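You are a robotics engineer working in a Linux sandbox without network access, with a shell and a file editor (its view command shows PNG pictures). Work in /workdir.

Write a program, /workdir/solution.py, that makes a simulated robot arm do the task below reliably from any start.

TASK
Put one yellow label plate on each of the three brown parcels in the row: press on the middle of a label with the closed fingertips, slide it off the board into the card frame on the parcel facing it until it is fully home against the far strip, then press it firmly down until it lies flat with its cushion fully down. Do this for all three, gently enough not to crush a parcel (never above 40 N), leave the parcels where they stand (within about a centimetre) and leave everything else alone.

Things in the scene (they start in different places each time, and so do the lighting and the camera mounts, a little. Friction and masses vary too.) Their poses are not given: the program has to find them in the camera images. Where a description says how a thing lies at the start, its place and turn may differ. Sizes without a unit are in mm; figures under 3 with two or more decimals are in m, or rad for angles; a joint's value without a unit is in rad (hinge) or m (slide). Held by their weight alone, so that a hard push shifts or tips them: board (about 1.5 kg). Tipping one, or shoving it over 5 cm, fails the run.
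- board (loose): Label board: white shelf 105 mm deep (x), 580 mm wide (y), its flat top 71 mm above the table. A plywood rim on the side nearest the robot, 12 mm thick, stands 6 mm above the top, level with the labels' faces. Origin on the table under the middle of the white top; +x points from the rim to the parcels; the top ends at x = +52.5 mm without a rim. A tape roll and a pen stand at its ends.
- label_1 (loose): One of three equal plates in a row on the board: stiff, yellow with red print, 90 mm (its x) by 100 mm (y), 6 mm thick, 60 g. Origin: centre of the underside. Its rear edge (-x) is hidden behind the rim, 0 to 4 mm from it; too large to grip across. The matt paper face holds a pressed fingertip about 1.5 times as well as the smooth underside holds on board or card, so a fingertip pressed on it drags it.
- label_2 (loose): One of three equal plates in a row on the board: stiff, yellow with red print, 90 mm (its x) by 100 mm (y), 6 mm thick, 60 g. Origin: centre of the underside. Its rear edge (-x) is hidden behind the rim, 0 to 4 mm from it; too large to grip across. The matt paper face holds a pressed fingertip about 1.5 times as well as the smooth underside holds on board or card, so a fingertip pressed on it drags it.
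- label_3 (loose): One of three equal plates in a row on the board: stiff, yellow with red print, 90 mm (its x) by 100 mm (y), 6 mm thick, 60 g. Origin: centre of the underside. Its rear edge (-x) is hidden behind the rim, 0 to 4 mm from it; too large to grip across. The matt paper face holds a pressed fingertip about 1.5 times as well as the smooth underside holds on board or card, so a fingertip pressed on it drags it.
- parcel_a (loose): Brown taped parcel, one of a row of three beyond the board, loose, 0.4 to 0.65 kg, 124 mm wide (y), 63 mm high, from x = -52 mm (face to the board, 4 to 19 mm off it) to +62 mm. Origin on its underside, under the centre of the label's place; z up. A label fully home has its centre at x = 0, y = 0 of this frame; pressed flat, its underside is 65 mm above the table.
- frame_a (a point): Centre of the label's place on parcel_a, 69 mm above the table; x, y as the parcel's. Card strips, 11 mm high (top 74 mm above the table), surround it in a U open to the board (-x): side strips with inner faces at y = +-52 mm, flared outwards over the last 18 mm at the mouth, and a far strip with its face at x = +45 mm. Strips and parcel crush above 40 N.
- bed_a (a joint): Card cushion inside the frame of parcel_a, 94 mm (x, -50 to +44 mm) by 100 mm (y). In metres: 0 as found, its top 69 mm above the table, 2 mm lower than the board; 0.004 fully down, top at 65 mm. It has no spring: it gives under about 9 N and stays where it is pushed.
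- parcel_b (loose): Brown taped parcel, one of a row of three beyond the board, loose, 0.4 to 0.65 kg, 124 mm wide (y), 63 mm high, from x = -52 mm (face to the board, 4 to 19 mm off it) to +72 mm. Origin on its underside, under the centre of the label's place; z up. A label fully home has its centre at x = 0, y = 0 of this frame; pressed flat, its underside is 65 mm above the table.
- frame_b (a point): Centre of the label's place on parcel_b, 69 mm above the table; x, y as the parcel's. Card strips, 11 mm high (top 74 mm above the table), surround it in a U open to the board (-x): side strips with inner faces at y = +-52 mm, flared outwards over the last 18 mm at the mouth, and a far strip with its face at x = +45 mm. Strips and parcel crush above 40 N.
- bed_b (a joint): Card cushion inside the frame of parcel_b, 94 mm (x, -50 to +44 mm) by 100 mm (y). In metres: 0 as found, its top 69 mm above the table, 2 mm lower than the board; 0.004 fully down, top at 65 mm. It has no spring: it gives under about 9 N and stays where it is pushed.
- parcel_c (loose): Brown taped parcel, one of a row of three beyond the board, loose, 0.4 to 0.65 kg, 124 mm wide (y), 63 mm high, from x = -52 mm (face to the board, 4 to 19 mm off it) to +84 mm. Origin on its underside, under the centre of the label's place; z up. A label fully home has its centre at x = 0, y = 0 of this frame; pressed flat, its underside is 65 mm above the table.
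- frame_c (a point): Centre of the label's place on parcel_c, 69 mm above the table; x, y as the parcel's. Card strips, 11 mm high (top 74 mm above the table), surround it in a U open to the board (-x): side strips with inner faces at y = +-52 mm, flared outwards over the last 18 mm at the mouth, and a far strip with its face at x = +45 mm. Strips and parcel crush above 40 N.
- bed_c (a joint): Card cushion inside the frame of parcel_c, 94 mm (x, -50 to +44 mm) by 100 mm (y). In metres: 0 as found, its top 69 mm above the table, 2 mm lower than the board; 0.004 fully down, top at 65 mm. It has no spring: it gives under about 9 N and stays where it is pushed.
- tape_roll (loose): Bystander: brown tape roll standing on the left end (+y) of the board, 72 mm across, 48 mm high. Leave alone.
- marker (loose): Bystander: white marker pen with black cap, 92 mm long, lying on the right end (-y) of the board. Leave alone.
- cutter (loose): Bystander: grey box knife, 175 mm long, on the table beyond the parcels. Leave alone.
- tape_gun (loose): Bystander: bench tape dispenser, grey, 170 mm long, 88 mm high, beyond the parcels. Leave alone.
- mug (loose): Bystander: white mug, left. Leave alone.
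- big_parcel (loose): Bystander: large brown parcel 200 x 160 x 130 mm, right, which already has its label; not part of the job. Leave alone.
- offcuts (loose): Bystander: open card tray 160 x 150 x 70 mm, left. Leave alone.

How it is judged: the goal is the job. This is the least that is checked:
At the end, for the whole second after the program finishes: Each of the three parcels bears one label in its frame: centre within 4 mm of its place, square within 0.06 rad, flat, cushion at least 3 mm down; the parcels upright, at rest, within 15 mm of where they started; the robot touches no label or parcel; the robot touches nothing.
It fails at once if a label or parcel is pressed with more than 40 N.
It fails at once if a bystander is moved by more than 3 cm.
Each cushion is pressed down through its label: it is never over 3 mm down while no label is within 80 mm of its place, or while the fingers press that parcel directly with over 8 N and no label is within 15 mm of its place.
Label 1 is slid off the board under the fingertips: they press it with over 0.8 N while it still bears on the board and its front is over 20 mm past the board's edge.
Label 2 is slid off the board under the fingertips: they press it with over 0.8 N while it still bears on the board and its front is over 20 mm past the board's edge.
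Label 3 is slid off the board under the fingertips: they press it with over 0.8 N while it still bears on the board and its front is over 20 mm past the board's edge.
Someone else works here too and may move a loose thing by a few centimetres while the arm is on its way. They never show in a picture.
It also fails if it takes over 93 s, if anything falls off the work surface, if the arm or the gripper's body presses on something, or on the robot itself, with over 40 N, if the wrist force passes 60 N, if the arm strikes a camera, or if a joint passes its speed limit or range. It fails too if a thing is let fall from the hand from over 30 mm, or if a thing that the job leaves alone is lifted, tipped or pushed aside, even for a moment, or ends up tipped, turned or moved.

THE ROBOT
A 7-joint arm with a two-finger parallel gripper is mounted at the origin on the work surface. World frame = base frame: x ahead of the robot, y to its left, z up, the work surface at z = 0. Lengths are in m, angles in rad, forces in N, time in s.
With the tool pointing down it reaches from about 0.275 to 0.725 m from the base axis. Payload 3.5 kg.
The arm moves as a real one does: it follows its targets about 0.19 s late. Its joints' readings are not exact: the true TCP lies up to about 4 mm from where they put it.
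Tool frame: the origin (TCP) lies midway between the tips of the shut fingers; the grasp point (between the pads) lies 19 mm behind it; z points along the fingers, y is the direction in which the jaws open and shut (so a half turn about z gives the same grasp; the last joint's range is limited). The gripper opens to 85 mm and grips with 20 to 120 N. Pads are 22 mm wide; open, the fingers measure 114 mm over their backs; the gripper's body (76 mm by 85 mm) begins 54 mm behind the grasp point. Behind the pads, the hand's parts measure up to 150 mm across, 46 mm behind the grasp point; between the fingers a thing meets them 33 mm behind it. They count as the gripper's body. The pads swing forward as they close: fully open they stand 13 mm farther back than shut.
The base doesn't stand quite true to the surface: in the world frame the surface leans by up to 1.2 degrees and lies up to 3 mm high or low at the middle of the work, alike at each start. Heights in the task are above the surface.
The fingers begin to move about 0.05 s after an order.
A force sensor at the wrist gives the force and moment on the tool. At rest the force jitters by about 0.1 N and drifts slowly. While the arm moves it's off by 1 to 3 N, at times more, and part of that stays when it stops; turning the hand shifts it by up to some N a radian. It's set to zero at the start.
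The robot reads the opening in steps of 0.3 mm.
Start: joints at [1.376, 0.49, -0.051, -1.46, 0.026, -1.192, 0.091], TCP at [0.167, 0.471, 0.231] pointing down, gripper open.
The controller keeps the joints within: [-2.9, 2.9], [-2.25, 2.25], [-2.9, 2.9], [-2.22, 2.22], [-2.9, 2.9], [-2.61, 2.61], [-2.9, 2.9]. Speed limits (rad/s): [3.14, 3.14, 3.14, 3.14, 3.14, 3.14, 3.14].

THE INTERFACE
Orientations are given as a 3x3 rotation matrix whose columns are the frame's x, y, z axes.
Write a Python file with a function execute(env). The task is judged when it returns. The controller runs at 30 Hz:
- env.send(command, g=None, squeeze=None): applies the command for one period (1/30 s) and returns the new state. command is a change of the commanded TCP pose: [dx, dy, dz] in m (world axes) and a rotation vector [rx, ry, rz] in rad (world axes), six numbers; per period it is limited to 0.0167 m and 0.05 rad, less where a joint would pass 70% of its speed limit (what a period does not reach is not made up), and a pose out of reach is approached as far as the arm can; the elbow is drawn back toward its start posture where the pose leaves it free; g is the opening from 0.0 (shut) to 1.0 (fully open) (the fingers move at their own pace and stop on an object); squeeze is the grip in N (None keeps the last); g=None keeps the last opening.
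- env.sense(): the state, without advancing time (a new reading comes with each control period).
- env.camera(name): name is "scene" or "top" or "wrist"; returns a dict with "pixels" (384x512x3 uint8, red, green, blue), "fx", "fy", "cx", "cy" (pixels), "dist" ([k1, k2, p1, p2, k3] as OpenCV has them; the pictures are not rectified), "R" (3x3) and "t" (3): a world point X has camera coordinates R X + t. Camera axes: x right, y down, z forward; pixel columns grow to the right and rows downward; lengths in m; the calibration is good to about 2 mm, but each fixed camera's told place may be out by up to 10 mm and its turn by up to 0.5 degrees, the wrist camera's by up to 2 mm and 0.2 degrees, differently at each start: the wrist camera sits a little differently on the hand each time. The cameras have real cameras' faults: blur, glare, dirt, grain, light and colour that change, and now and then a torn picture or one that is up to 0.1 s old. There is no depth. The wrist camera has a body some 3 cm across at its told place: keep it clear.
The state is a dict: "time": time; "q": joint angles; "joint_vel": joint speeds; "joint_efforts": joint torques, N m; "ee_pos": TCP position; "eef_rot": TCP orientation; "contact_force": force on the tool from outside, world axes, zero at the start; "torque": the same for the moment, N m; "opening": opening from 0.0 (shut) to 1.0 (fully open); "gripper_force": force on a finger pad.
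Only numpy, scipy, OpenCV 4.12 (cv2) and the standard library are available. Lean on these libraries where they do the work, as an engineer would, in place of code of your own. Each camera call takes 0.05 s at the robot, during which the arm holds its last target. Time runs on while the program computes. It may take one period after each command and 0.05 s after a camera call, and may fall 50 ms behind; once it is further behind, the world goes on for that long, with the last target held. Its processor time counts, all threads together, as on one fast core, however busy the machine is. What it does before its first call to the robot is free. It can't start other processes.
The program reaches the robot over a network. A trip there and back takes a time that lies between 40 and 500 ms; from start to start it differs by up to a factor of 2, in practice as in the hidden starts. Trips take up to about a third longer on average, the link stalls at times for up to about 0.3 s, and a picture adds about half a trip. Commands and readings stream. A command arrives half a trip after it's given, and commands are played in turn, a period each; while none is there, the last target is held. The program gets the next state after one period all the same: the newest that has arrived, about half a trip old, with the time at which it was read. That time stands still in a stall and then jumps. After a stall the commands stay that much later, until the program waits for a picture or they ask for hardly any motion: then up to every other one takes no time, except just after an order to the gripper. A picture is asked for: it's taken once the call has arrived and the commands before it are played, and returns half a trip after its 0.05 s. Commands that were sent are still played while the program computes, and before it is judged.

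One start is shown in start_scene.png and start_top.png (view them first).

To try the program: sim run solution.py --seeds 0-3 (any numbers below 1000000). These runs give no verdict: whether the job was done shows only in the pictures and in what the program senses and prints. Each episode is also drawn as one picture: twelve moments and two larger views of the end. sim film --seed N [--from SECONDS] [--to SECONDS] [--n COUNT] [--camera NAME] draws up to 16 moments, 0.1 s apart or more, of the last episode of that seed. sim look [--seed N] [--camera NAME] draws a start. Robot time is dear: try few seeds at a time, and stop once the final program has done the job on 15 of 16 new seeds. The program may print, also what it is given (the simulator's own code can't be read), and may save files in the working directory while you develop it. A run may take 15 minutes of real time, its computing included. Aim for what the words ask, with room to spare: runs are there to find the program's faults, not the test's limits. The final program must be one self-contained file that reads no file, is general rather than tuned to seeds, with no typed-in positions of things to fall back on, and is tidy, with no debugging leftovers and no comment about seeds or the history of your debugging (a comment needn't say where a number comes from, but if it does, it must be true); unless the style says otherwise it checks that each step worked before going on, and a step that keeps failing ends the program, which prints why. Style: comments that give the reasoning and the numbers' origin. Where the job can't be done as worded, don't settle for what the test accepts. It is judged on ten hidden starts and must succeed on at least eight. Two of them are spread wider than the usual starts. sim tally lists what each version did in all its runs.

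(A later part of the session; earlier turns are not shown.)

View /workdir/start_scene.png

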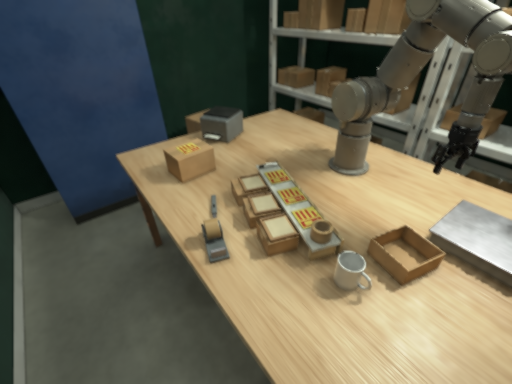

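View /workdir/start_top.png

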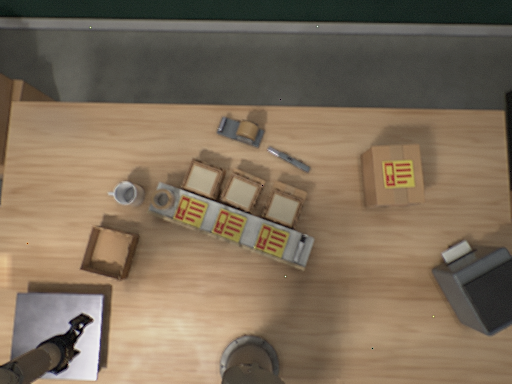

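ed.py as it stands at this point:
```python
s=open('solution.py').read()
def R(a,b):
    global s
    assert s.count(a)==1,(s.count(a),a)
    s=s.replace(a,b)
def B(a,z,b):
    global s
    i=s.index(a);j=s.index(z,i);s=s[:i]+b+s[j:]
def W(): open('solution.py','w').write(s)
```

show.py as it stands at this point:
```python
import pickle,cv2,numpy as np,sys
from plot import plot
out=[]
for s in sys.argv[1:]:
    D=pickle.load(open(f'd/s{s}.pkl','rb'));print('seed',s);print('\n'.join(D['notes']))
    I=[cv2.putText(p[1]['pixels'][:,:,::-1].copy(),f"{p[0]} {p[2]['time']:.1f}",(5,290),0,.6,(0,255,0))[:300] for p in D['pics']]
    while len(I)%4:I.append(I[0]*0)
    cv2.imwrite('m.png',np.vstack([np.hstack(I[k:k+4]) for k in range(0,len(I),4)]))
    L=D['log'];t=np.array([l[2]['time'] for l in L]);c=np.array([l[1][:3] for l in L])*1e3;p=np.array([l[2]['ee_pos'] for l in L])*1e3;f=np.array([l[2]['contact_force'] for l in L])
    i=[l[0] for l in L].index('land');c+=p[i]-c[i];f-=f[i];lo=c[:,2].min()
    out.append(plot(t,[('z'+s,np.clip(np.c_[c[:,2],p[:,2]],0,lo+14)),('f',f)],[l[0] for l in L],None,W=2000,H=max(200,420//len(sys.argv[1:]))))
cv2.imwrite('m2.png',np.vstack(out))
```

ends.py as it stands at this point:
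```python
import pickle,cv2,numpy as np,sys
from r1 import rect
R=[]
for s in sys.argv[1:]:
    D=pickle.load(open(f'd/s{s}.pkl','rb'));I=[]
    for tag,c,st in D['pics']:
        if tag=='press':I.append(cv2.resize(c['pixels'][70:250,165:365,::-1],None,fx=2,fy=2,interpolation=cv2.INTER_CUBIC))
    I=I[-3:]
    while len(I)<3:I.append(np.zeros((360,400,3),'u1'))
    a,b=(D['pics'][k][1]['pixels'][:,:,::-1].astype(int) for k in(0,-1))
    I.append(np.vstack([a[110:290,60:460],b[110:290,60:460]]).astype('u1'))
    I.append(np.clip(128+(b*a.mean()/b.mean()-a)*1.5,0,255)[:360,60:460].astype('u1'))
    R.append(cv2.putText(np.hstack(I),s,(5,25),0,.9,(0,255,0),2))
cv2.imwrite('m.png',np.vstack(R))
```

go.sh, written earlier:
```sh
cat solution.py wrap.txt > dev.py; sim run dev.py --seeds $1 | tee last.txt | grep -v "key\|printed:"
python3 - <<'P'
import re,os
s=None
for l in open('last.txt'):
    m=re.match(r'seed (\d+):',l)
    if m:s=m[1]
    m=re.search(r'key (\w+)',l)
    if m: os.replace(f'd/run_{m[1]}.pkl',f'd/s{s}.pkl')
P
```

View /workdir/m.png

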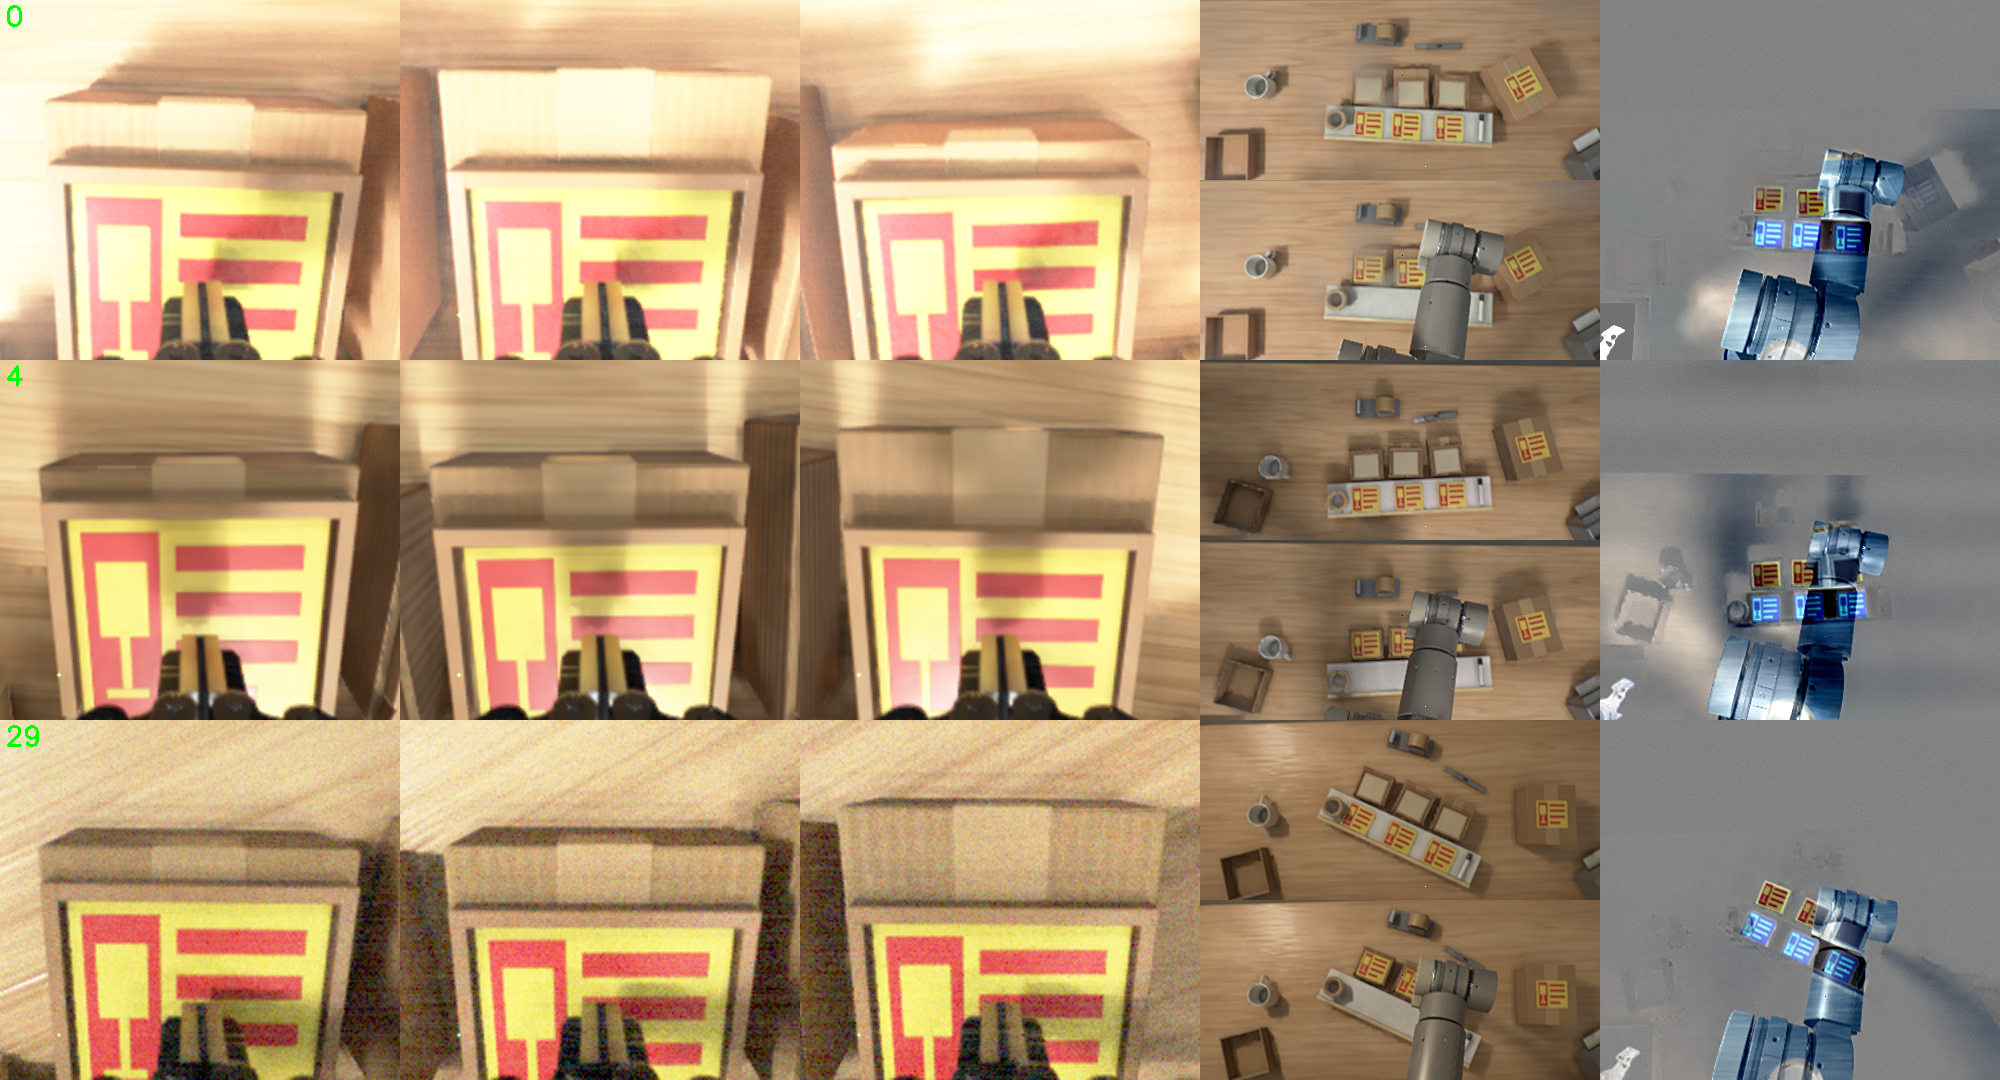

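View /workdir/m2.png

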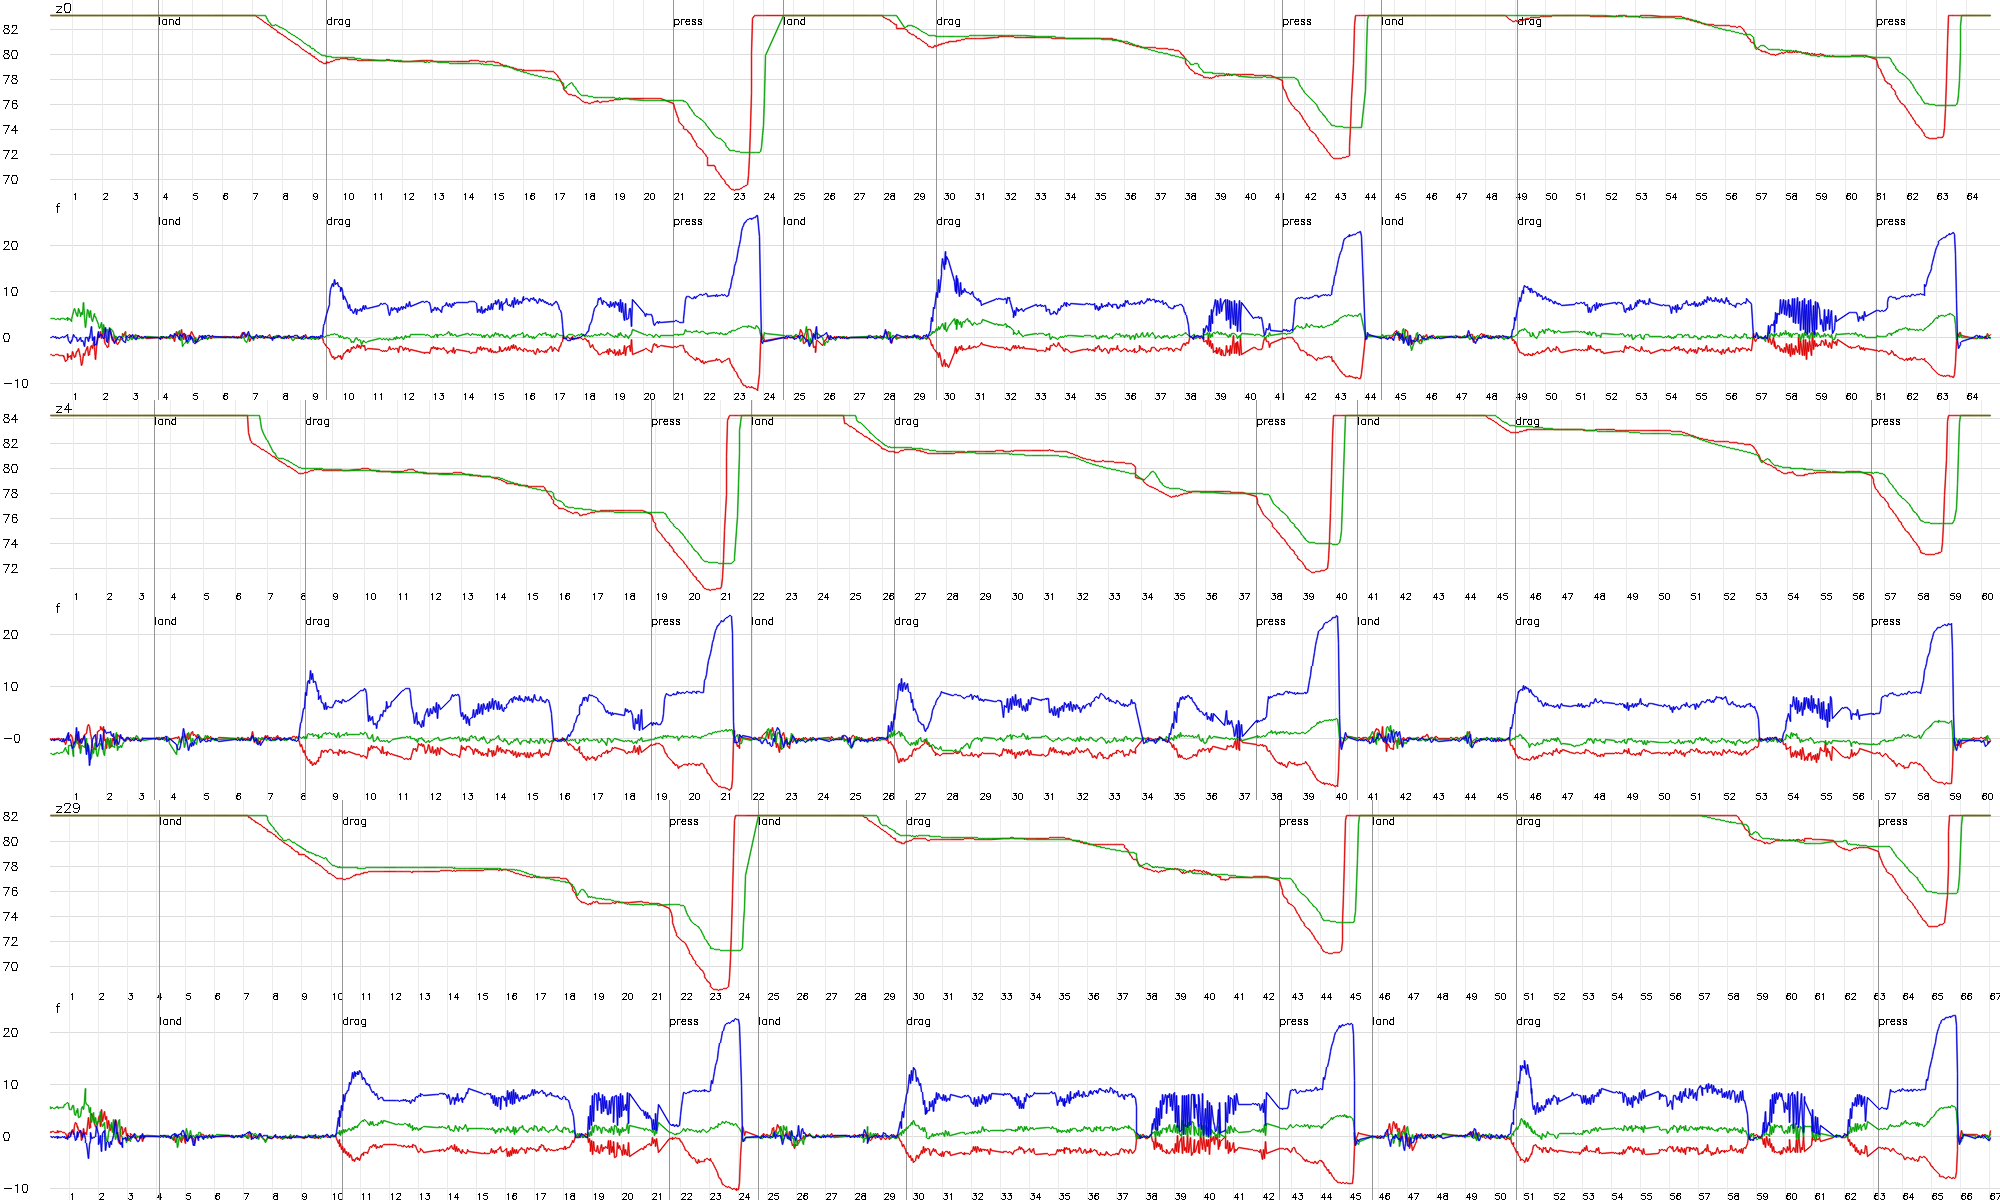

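```bash
cd /workdir; python3 - <<'E'
from ed import *
R("import itertools\n","import itertools\nfrom collections import deque\n")
R("PRESS_FORCE = 20.0          # over twice what the cushion takes, half of what crushes","PRESS_FORCE = 18.0          # twice what the cushion takes, under half of what crushes")
R("        self.trips = []\n","        self.trips = []\n        self.recent = deque([self.state], maxlen=4)  # the states of the last 0.1 s\n")
R('''    @property
    def delay(self):''','''    @property
    def stalled(self):
        return self.recent[0]["time"] == self.time

    @property
    def delay(self):''')
R("        self.goal = goal\n","        self.recent.append(self.state)\n        self.goal = goal\n")
B("        readings = []","        self.times, self.trims =",'''        for _ in range(arm.recent.maxlen):
            arm.step(arm.goal)
        self.zero = np.mean([state["contact_force"][2] for state in arm.recent])
''')
R('''        return self.arm.state["contact_force"][2] - self.zero
''','''        """The mean over 0.1 s, since a label on the card can stick and slip in quick turns."""
        return np.mean([state["contact_force"][2] for state in self.arm.recent]) - self.zero
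''')
B("        times, touches = ","        # Take back",'''        while self.force < TOUCH_FORCE:
            if arm.goal[2] < lowest:
                raise StepFailed("the fingertips met no label")
            period = 0.0 if arm.stalled else DT  # do not go on blind
            arm.step(shifted(arm.goal, GLIDE_SPEED * period, z=-GLIDE_SINK * period))
''')
R('''        while self.force < TOUCH_FORCE:
''','''        # A force read while the hand is still coming down from its last move is no touch.
        while self.force < TOUCH_FORCE or arm.pose[2] > lowest + depth + 2 * MM:
''')
R('''            if arm.goal[2] < lowest:
                raise StepFailed("the fingertips met no label")
''','''            if self.force > BOARD_FORCE:
                raise StepFailed("the fingertips met something higher than the label")
            if arm.goal[2] < lowest:
                raise StepFailed("the fingertips met no label")
''')
R("yielding = tip.force < 0.55 * PRESS_FORCE","yielding = tip.force < 0.6 * PRESS_FORCE and not arm.stalled")
R('''                # Go slowly where the tips are light or soon will be: they slip for one delay.
''','''                # Go slowly when the tips are light, and from the drop on: they slip for one delay.
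''')
R('''np.interp(abs(self.rear_past_edge() - 1 * MM), (3 * MM, 6 * MM),
                                      (SLIDE_SPEED / 2, SLIDE_SPEED)))''','''np.interp(self.rear_past_edge(), (-6 * MM, -2 * MM),
                                      (SLIDE_SPEED, SLIDE_SPEED / 2)))''')
R('''        self.tip = Fingertip(arm)
''','''        # A label at the rim is 112 mm or more from its place.  If this one is nearer, it has
        # been moved, and the frame tells better where the board's edge is.
        if not self.touched and self.offset[0] > -108 * MM:
            self.origin = shifted(self.frame, -LABEL_TO_PLACE, z=CUSHION_BELOW)
        self.tip = Fingertip(arm)
''')
R("  # where the label lay before it was dragged","  # its place at the rim, which locates the board's edge")
W()
E
bash go.sh 14,25,11; python3 show.py 14 25 11 | grep -v "drag  *x -[0-9][0-9]" | cut -c1-175; python3 ends.py 14 25 11
```

View /workdir/m.png

View /workdir/m2.png

```text
seed 14: ran (64.73 s, 0.13 s of it while the program computed)
  peaks (forces smoothed over 0.04 s; joint_speed as a share of its limit): {'wrist_N': 23.8, 'joint_speed': 0.35}
    Label 1 is home (x -0.7 mm, y -0.0 mm, turn -0.011 rad), pressed down 4.0 mm
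    Label 2 is home (x -0.3 mm, y -0.1 mm, turn -0.011 rad), pressed down 4.1 mm
    Label 3 is home (x -0.8 mm, y -0.1 mm, turn -0.004 rad), pressed down 4.1 mm
seed 25: ran (66.23 s, 0.19 s of it while the program computed)
  peaks (forces smoothed over 0.04 s; joint_speed as a share of its limit): {'wrist_N': 24.59, 'joint_speed': 0.28}
    Label 1 is home (x -0.8 mm, y -0.4 mm, turn -0.003 rad), pressed down 4.2 mm
    Label 2 is home (x -0.5 mm, y -0.3 mm, turn -0.011 rad), pressed down 4.2 mm
    Label 3 is home (x -0.4 mm, y -0.3 mm, turn -0.007 rad), pressed down 4.1 mm
seed 11: ran (69.94 s, 0.11 s of it while the program computed)
  peaks (forces smoothed over 0.04 s; joint_speed as a share of its limit): {'wrist_N': 24.81, 'joint_speed': 0.26}
    Label 1 is home (x -0.7 mm, y +0.1 mm, turn -0.010 rad), pressed down 4.1 mm
    Label 2 is home (x -0.4 mm, y -1.2 mm, turn -0.011 rad), pressed down 4.2 mm
    Label 3 is home (x -0.2 mm, y +0.1 mm, turn -0.013 rad), pressed down 4.1 mm
seed 11 drawn, picture: /workdir/pics/film_18_11.png
seed 14 drawn, picture: /workdir/pics/film_18_14.png
seed 25 drawn, picture: /workdir/pics/film_18_25.png
3 run
seed 14
  3.5 survey     x -117.9 mm, y -12.0 mm, turn -0.025 rad dz 7.0 F [ 666.7  199.2   69.  -117.1] tip [ -3.1  12.5 145.1  23.6] sl 0 rear -100.1 dly 0.32 sc [0.98, 0.98]
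  8.7 land       x -121.6 mm, y +9.4 mm, turn -0.005 rad dz 8.0 F [ 668.6  174.9   68.4 -136.9] tip [-7.8  0.   0.8 -0. ] sl [ -7. -17.] rear -101.3 dly 0.34 sc [0.99, 0.99, 0
 19.4 drag       x -4.4 mm, y +0.0 mm, turn -0.008 rad dz 4.7 F [ 668.7  175.1   68.4 -132.4] tip [3.7 0.5 0.8 6.8] sl [-11. -16.] rear 15.8 dly 0.35 sc [0.99]
 20.6 drag       x -0.7 mm, y +0.1 mm, turn -0.010 rad dz 4.6 F [ 668.7  175.1   68.4 -132.4] tip [ 5.7  0.6  0.8 16.9] sl [-11. -16.] rear 19.6 dly 0.35 sc [0.99]
 23.6 press      x -0.7 mm, y -0.0 mm, turn -0.011 rad dz 0.9 F [ 668.7  175.1   68.4 -132.4] tip [ 5.7  0.6 15.1 17.5] sl [-11. -16.] rear 19.6 dly 0.35 sc [0.99]
 28.4 land       x -119.8 mm, y +2.1 mm, turn -0.069 rad dz 8.0 F [648.5  39.3  70.7 -83.5] tip [-4.9 -0.1  0.5 -0.4] sl [-11. -14.] rear -101.2 dly 0.35 sc [0.98, 0.99, 0.99]
 38.8 drag       x -5.3 mm, y +0.2 mm, turn -0.008 rad dz 4.4 F [648.9  39.3  70.7 -82.1] tip [ 9.   1.4  0.5 25.3] sl [-11. -13.] rear 10.5 dly 0.34 sc [0.99]
 40.1 drag       x -0.4 mm, y -0.0 mm, turn -0.010 rad dz 4.2 F [648.9  39.3  70.7 -82.1] tip [10.6  1.6  0.5 34.6] sl [-11. -13.] rear 15.5 dly 0.35 sc [0.99]
 43.2 press      x -0.3 mm, y -0.1 mm, turn -0.011 rad dz 0.6 F [648.9  39.3  70.7 -82.1] tip [10.8  1.6 15.1 36.6] sl [-11. -13.] rear 15.6 dly 0.34 sc [0.99]
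 47.8 land       x -117.7 mm, y -3.6 mm, turn +0.017 rad dz 8.0 F [ 626.9 -109.2   72.7 -150.9] tip [-5.3 -0.3  0.5 -0.8] sl [-11. -13.] rear -101.3 dly 0.35 sc [0.98, 0.99, 0
 58.1 drag       x -3.2 mm, y +0.0 mm, turn +0.002 rad dz 4.4 F [ 627.3 -109.5   72.7 -147.8] tip [ 6.8  0.7  0.5 -0.4] sl [-11. -12.] rear 13.0 dly 0.34 sc [0.99]
 59.1 drag       x -0.9 mm, y +0.0 mm, turn -0.001 rad dz 4.3 F [ 627.3 -109.5   72.7 -147.8] tip [8.9 0.7 0.5 0.5] sl [-11. -12.] rear 15.2 dly 0.34 sc [0.99]
 62.2 press      x -0.8 mm, y -0.1 mm, turn -0.004 rad dz 0.7 F [ 627.3 -109.5   72.7 -147.8] tip [ 8.9  0.9 15.1  4. ] sl [-11. -12.] rear 15.1 dly 0.34 sc [0.99]
seed 25
  3.8 survey     x -116.9 mm, y +1.3 mm, turn -0.013 rad dz 10.5 F [573.   17.5  69.    0. ] tip [ -3.7  -0.9 141.6  12. ] sl 0 rear -98.6 dly 0.33 sc [0.98, 0.98]
  9.6 land       x -120.2 mm, y -1.8 mm, turn +0.039 rad dz 8.0 F [577.5  13.9  71.8 -52.2] tip [-7.5 -0.1  0.6 -0.2] sl [ -7. -14.] rear -101.2 dly 0.36 sc [0.98, 0.99, 0.99]
 20.0 drag       x -1.0 mm, y -0.3 mm, turn +0.002 rad dz 4.5 F [577.9  13.7  71.8 -50.2] tip [-0.8  0.4  0.6 -2.1] sl [-10. -14.] rear 16.6 dly 0.36 sc [0.99]
 20.9 drag       x -0.8 mm, y -0.3 mm, turn -0.000 rad dz 4.4 F [577.9  13.7  71.8 -50.2] tip [ 2.5  0.3  0.6 -1.7] sl [-10. -14.] rear 16.7 dly 0.36 sc [0.99]
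 24.2 press      x -0.8 mm, y -0.4 mm, turn -0.003 rad dz 0.6 F [577.9  13.7  71.8 -50.2] tip [ 2.2  0.3 15.7  1.5] sl [-10. -14.] rear 16.6 dly 0.36 sc [0.99]
 28.8 land       x -119.3 mm, y -0.0 mm, turn -0.008 rad dz 8.0 F [ 575.6 -138.7   73.7    7. ] tip [-5.8 -0.1  0.6 -0.3] sl [ -9. -12.] rear -101.2 dly 0.36 sc [0.98, 0.99, 0
 39.4 drag       x -1.9 mm, y -0.3 mm, turn -0.007 rad dz 4.5 F [ 576.2 -139.    73.7    7.2] tip [ 4.6 -0.5  0.6  6.6] sl [-10. -12.] rear 16.7 dly 0.36 sc [0.99]
 40.3 drag       x -0.4 mm, y -0.2 mm, turn -0.008 rad dz 4.4 F [ 576.2 -139.    73.7    7.2] tip [ 6.4 -0.5  0.6 13.8] sl [-10. -12.] rear 18.3 dly 0.36 sc [0.99]
 43.7 press      x -0.5 mm, y -0.3 mm, turn -0.011 rad dz 0.5 F [ 576.2 -139.    73.7    7.2] tip [ 6.5 -0.2 15.8 16.9] sl [-10. -12.] rear 18.1 dly 0.36 sc [0.99]
 48.2 land       x -121.2 mm, y -10.4 mm, turn +0.003 rad dz 8.0 F [ 577.1 -277.9   75.4   -8.8] tip [-5.9 -0.5  0.7 -1.5] sl [-10. -12.] rear -101.2 dly 0.36 sc [0.98, 0.98, 
 59.2 drag       x -0.6 mm, y -0.4 mm, turn -0.003 rad dz 4.4 F [ 577.5 -278.4   75.4   -9.6] tip [ 4.1 -1.9  0.7  3.5] sl [-10. -12.] rear 19.6 dly 0.36 sc [0.99]
 60.2 drag       x -0.5 mm, y -0.3 mm, turn -0.003 rad dz 4.4 F [ 577.5 -278.4   75.4   -9.6] tip [ 7.7 -1.8  0.7  6.1] sl [-10. -12.] rear 19.7 dly 0.36 sc [0.99]
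 63.5 press      x -0.4 mm, y -0.3 mm, turn -0.007 rad dz 0.4 F [ 577.5 -278.4   75.4   -9.6] tip [ 7.7 -1.5 15.2 10.9] sl [-10. -12.] rear 19.5 dly 0.36 sc [0.99]
seed 11
  3.7 survey     x -114.3 mm, y -4.9 mm, turn -0.011 rad dz 7.3 F [574.7 122.5  69.  173.2] tip [ -6.3   5.  144.8   9.3] sl 0 rear -95.8 dly 0.37 sc [0.98, 0.98]
  8.7 land       x -118.6 mm, y -4.8 mm, turn -0.008 rad dz 8.0 F [580.8 123.3  69.1 169.4] tip [-12.4  -0.1   2.3  -0.1] sl [-8. -2.] rear -101.0 dly 0.39 sc [0.98, 0.98, 0.9
 20.0 drag       x -0.7 mm, y +0.2 mm, turn -0.005 rad dz 4.2 F [581.  123.5  69.1 173.8] tip [-1.6 -0.5  2.3 -1.3] sl [-12.  -3.] rear 16.7 dly 0.42 sc [0.97]
 21.0 drag       x -0.6 mm, y +0.3 mm, turn -0.006 rad dz 4.2 F [581.  123.5  69.1 173.8] tip [ 1.8 -0.5  2.3  4.8] sl [-12.  -3.] rear 16.8 dly 0.42 sc [0.97]
 24.7 press      x -0.7 mm, y +0.1 mm, turn -0.010 rad dz 0.1 F [581.  123.5  69.1 173.8] tip [ 1.7 -0.3 17.3  8.5] sl [-12.  -3.] rear 17.0 dly 0.42 sc [0.97]
 30.0 land       x -122.5 mm, y +5.7 mm, turn -0.009 rad dz 8.0 F [610.1 -25.3  71.3 162.7] tip [-3.3 -0.5  1.5 -0.6] sl [-10. -14.] rear -100.9 dly 0.43 sc [0.97, 0.98, 0.98]
 41.2 drag       x -2.6 mm, y -0.9 mm, turn -0.005 rad dz 4.2 F [610.9 -25.4  71.3 164. ] tip [ 7.4 -1.3  1.5  0.9] sl [-10. -12.] rear 19.7 dly 0.41 sc [0.98]
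 42.7 drag       x -0.3 mm, y -1.1 mm, turn -0.007 rad dz 4.0 F [610.9 -25.4  71.3 164. ] tip [10.9 -1.5  1.5  7.7] sl [-10. -12.] rear 22.0 dly 0.41 sc [0.98]
 46.3 press      x -0.4 mm, y -1.2 mm, turn -0.011 rad dz 0.2 F [610.9 -25.4  71.3 164. ] tip [11.5 -1.1 16.2 11.4] sl [-10. -12.] rear 22.2 dly 0.41 sc [0.98]
 51.3 land       x -120.8 mm, y +13.0 mm, turn -0.062 rad dz 8.0 F [ 631.3 -167.2   72.8  203.9] tip [-5.6 -0.   1.4 -0.6] sl [-10. -12.] rear -100.9 dly 0.42 sc [0.98, 0.98, 
 62.6 drag       x -0.2 mm, y +0.4 mm, turn -0.010 rad dz 4.4 F [ 632.1 -167.3   72.8  205.8] tip [3.5 0.  1.4 8.2] sl [-10. -12.] rear 18.4 dly 0.42 sc [0.99]
 63.6 drag       x -0.1 mm, y +0.4 mm, turn -0.011 rad dz 4.3 F [ 632.1 -167.3   72.8  205.8] tip [ 7.1  0.   1.4 17.8] sl [-10. -12.] rear 18.4 dly 0.42 sc [0.99]
 67.1 press      x -0.2 mm, y +0.1 mm, turn -0.013 rad dz 0.3 F [ 632.1 -167.3   72.8  205.8] tip [ 7.1  0.1 15.9 20.8] sl [-10. -12.] rear 18.5 dly 0.42 sc [0.98]
```

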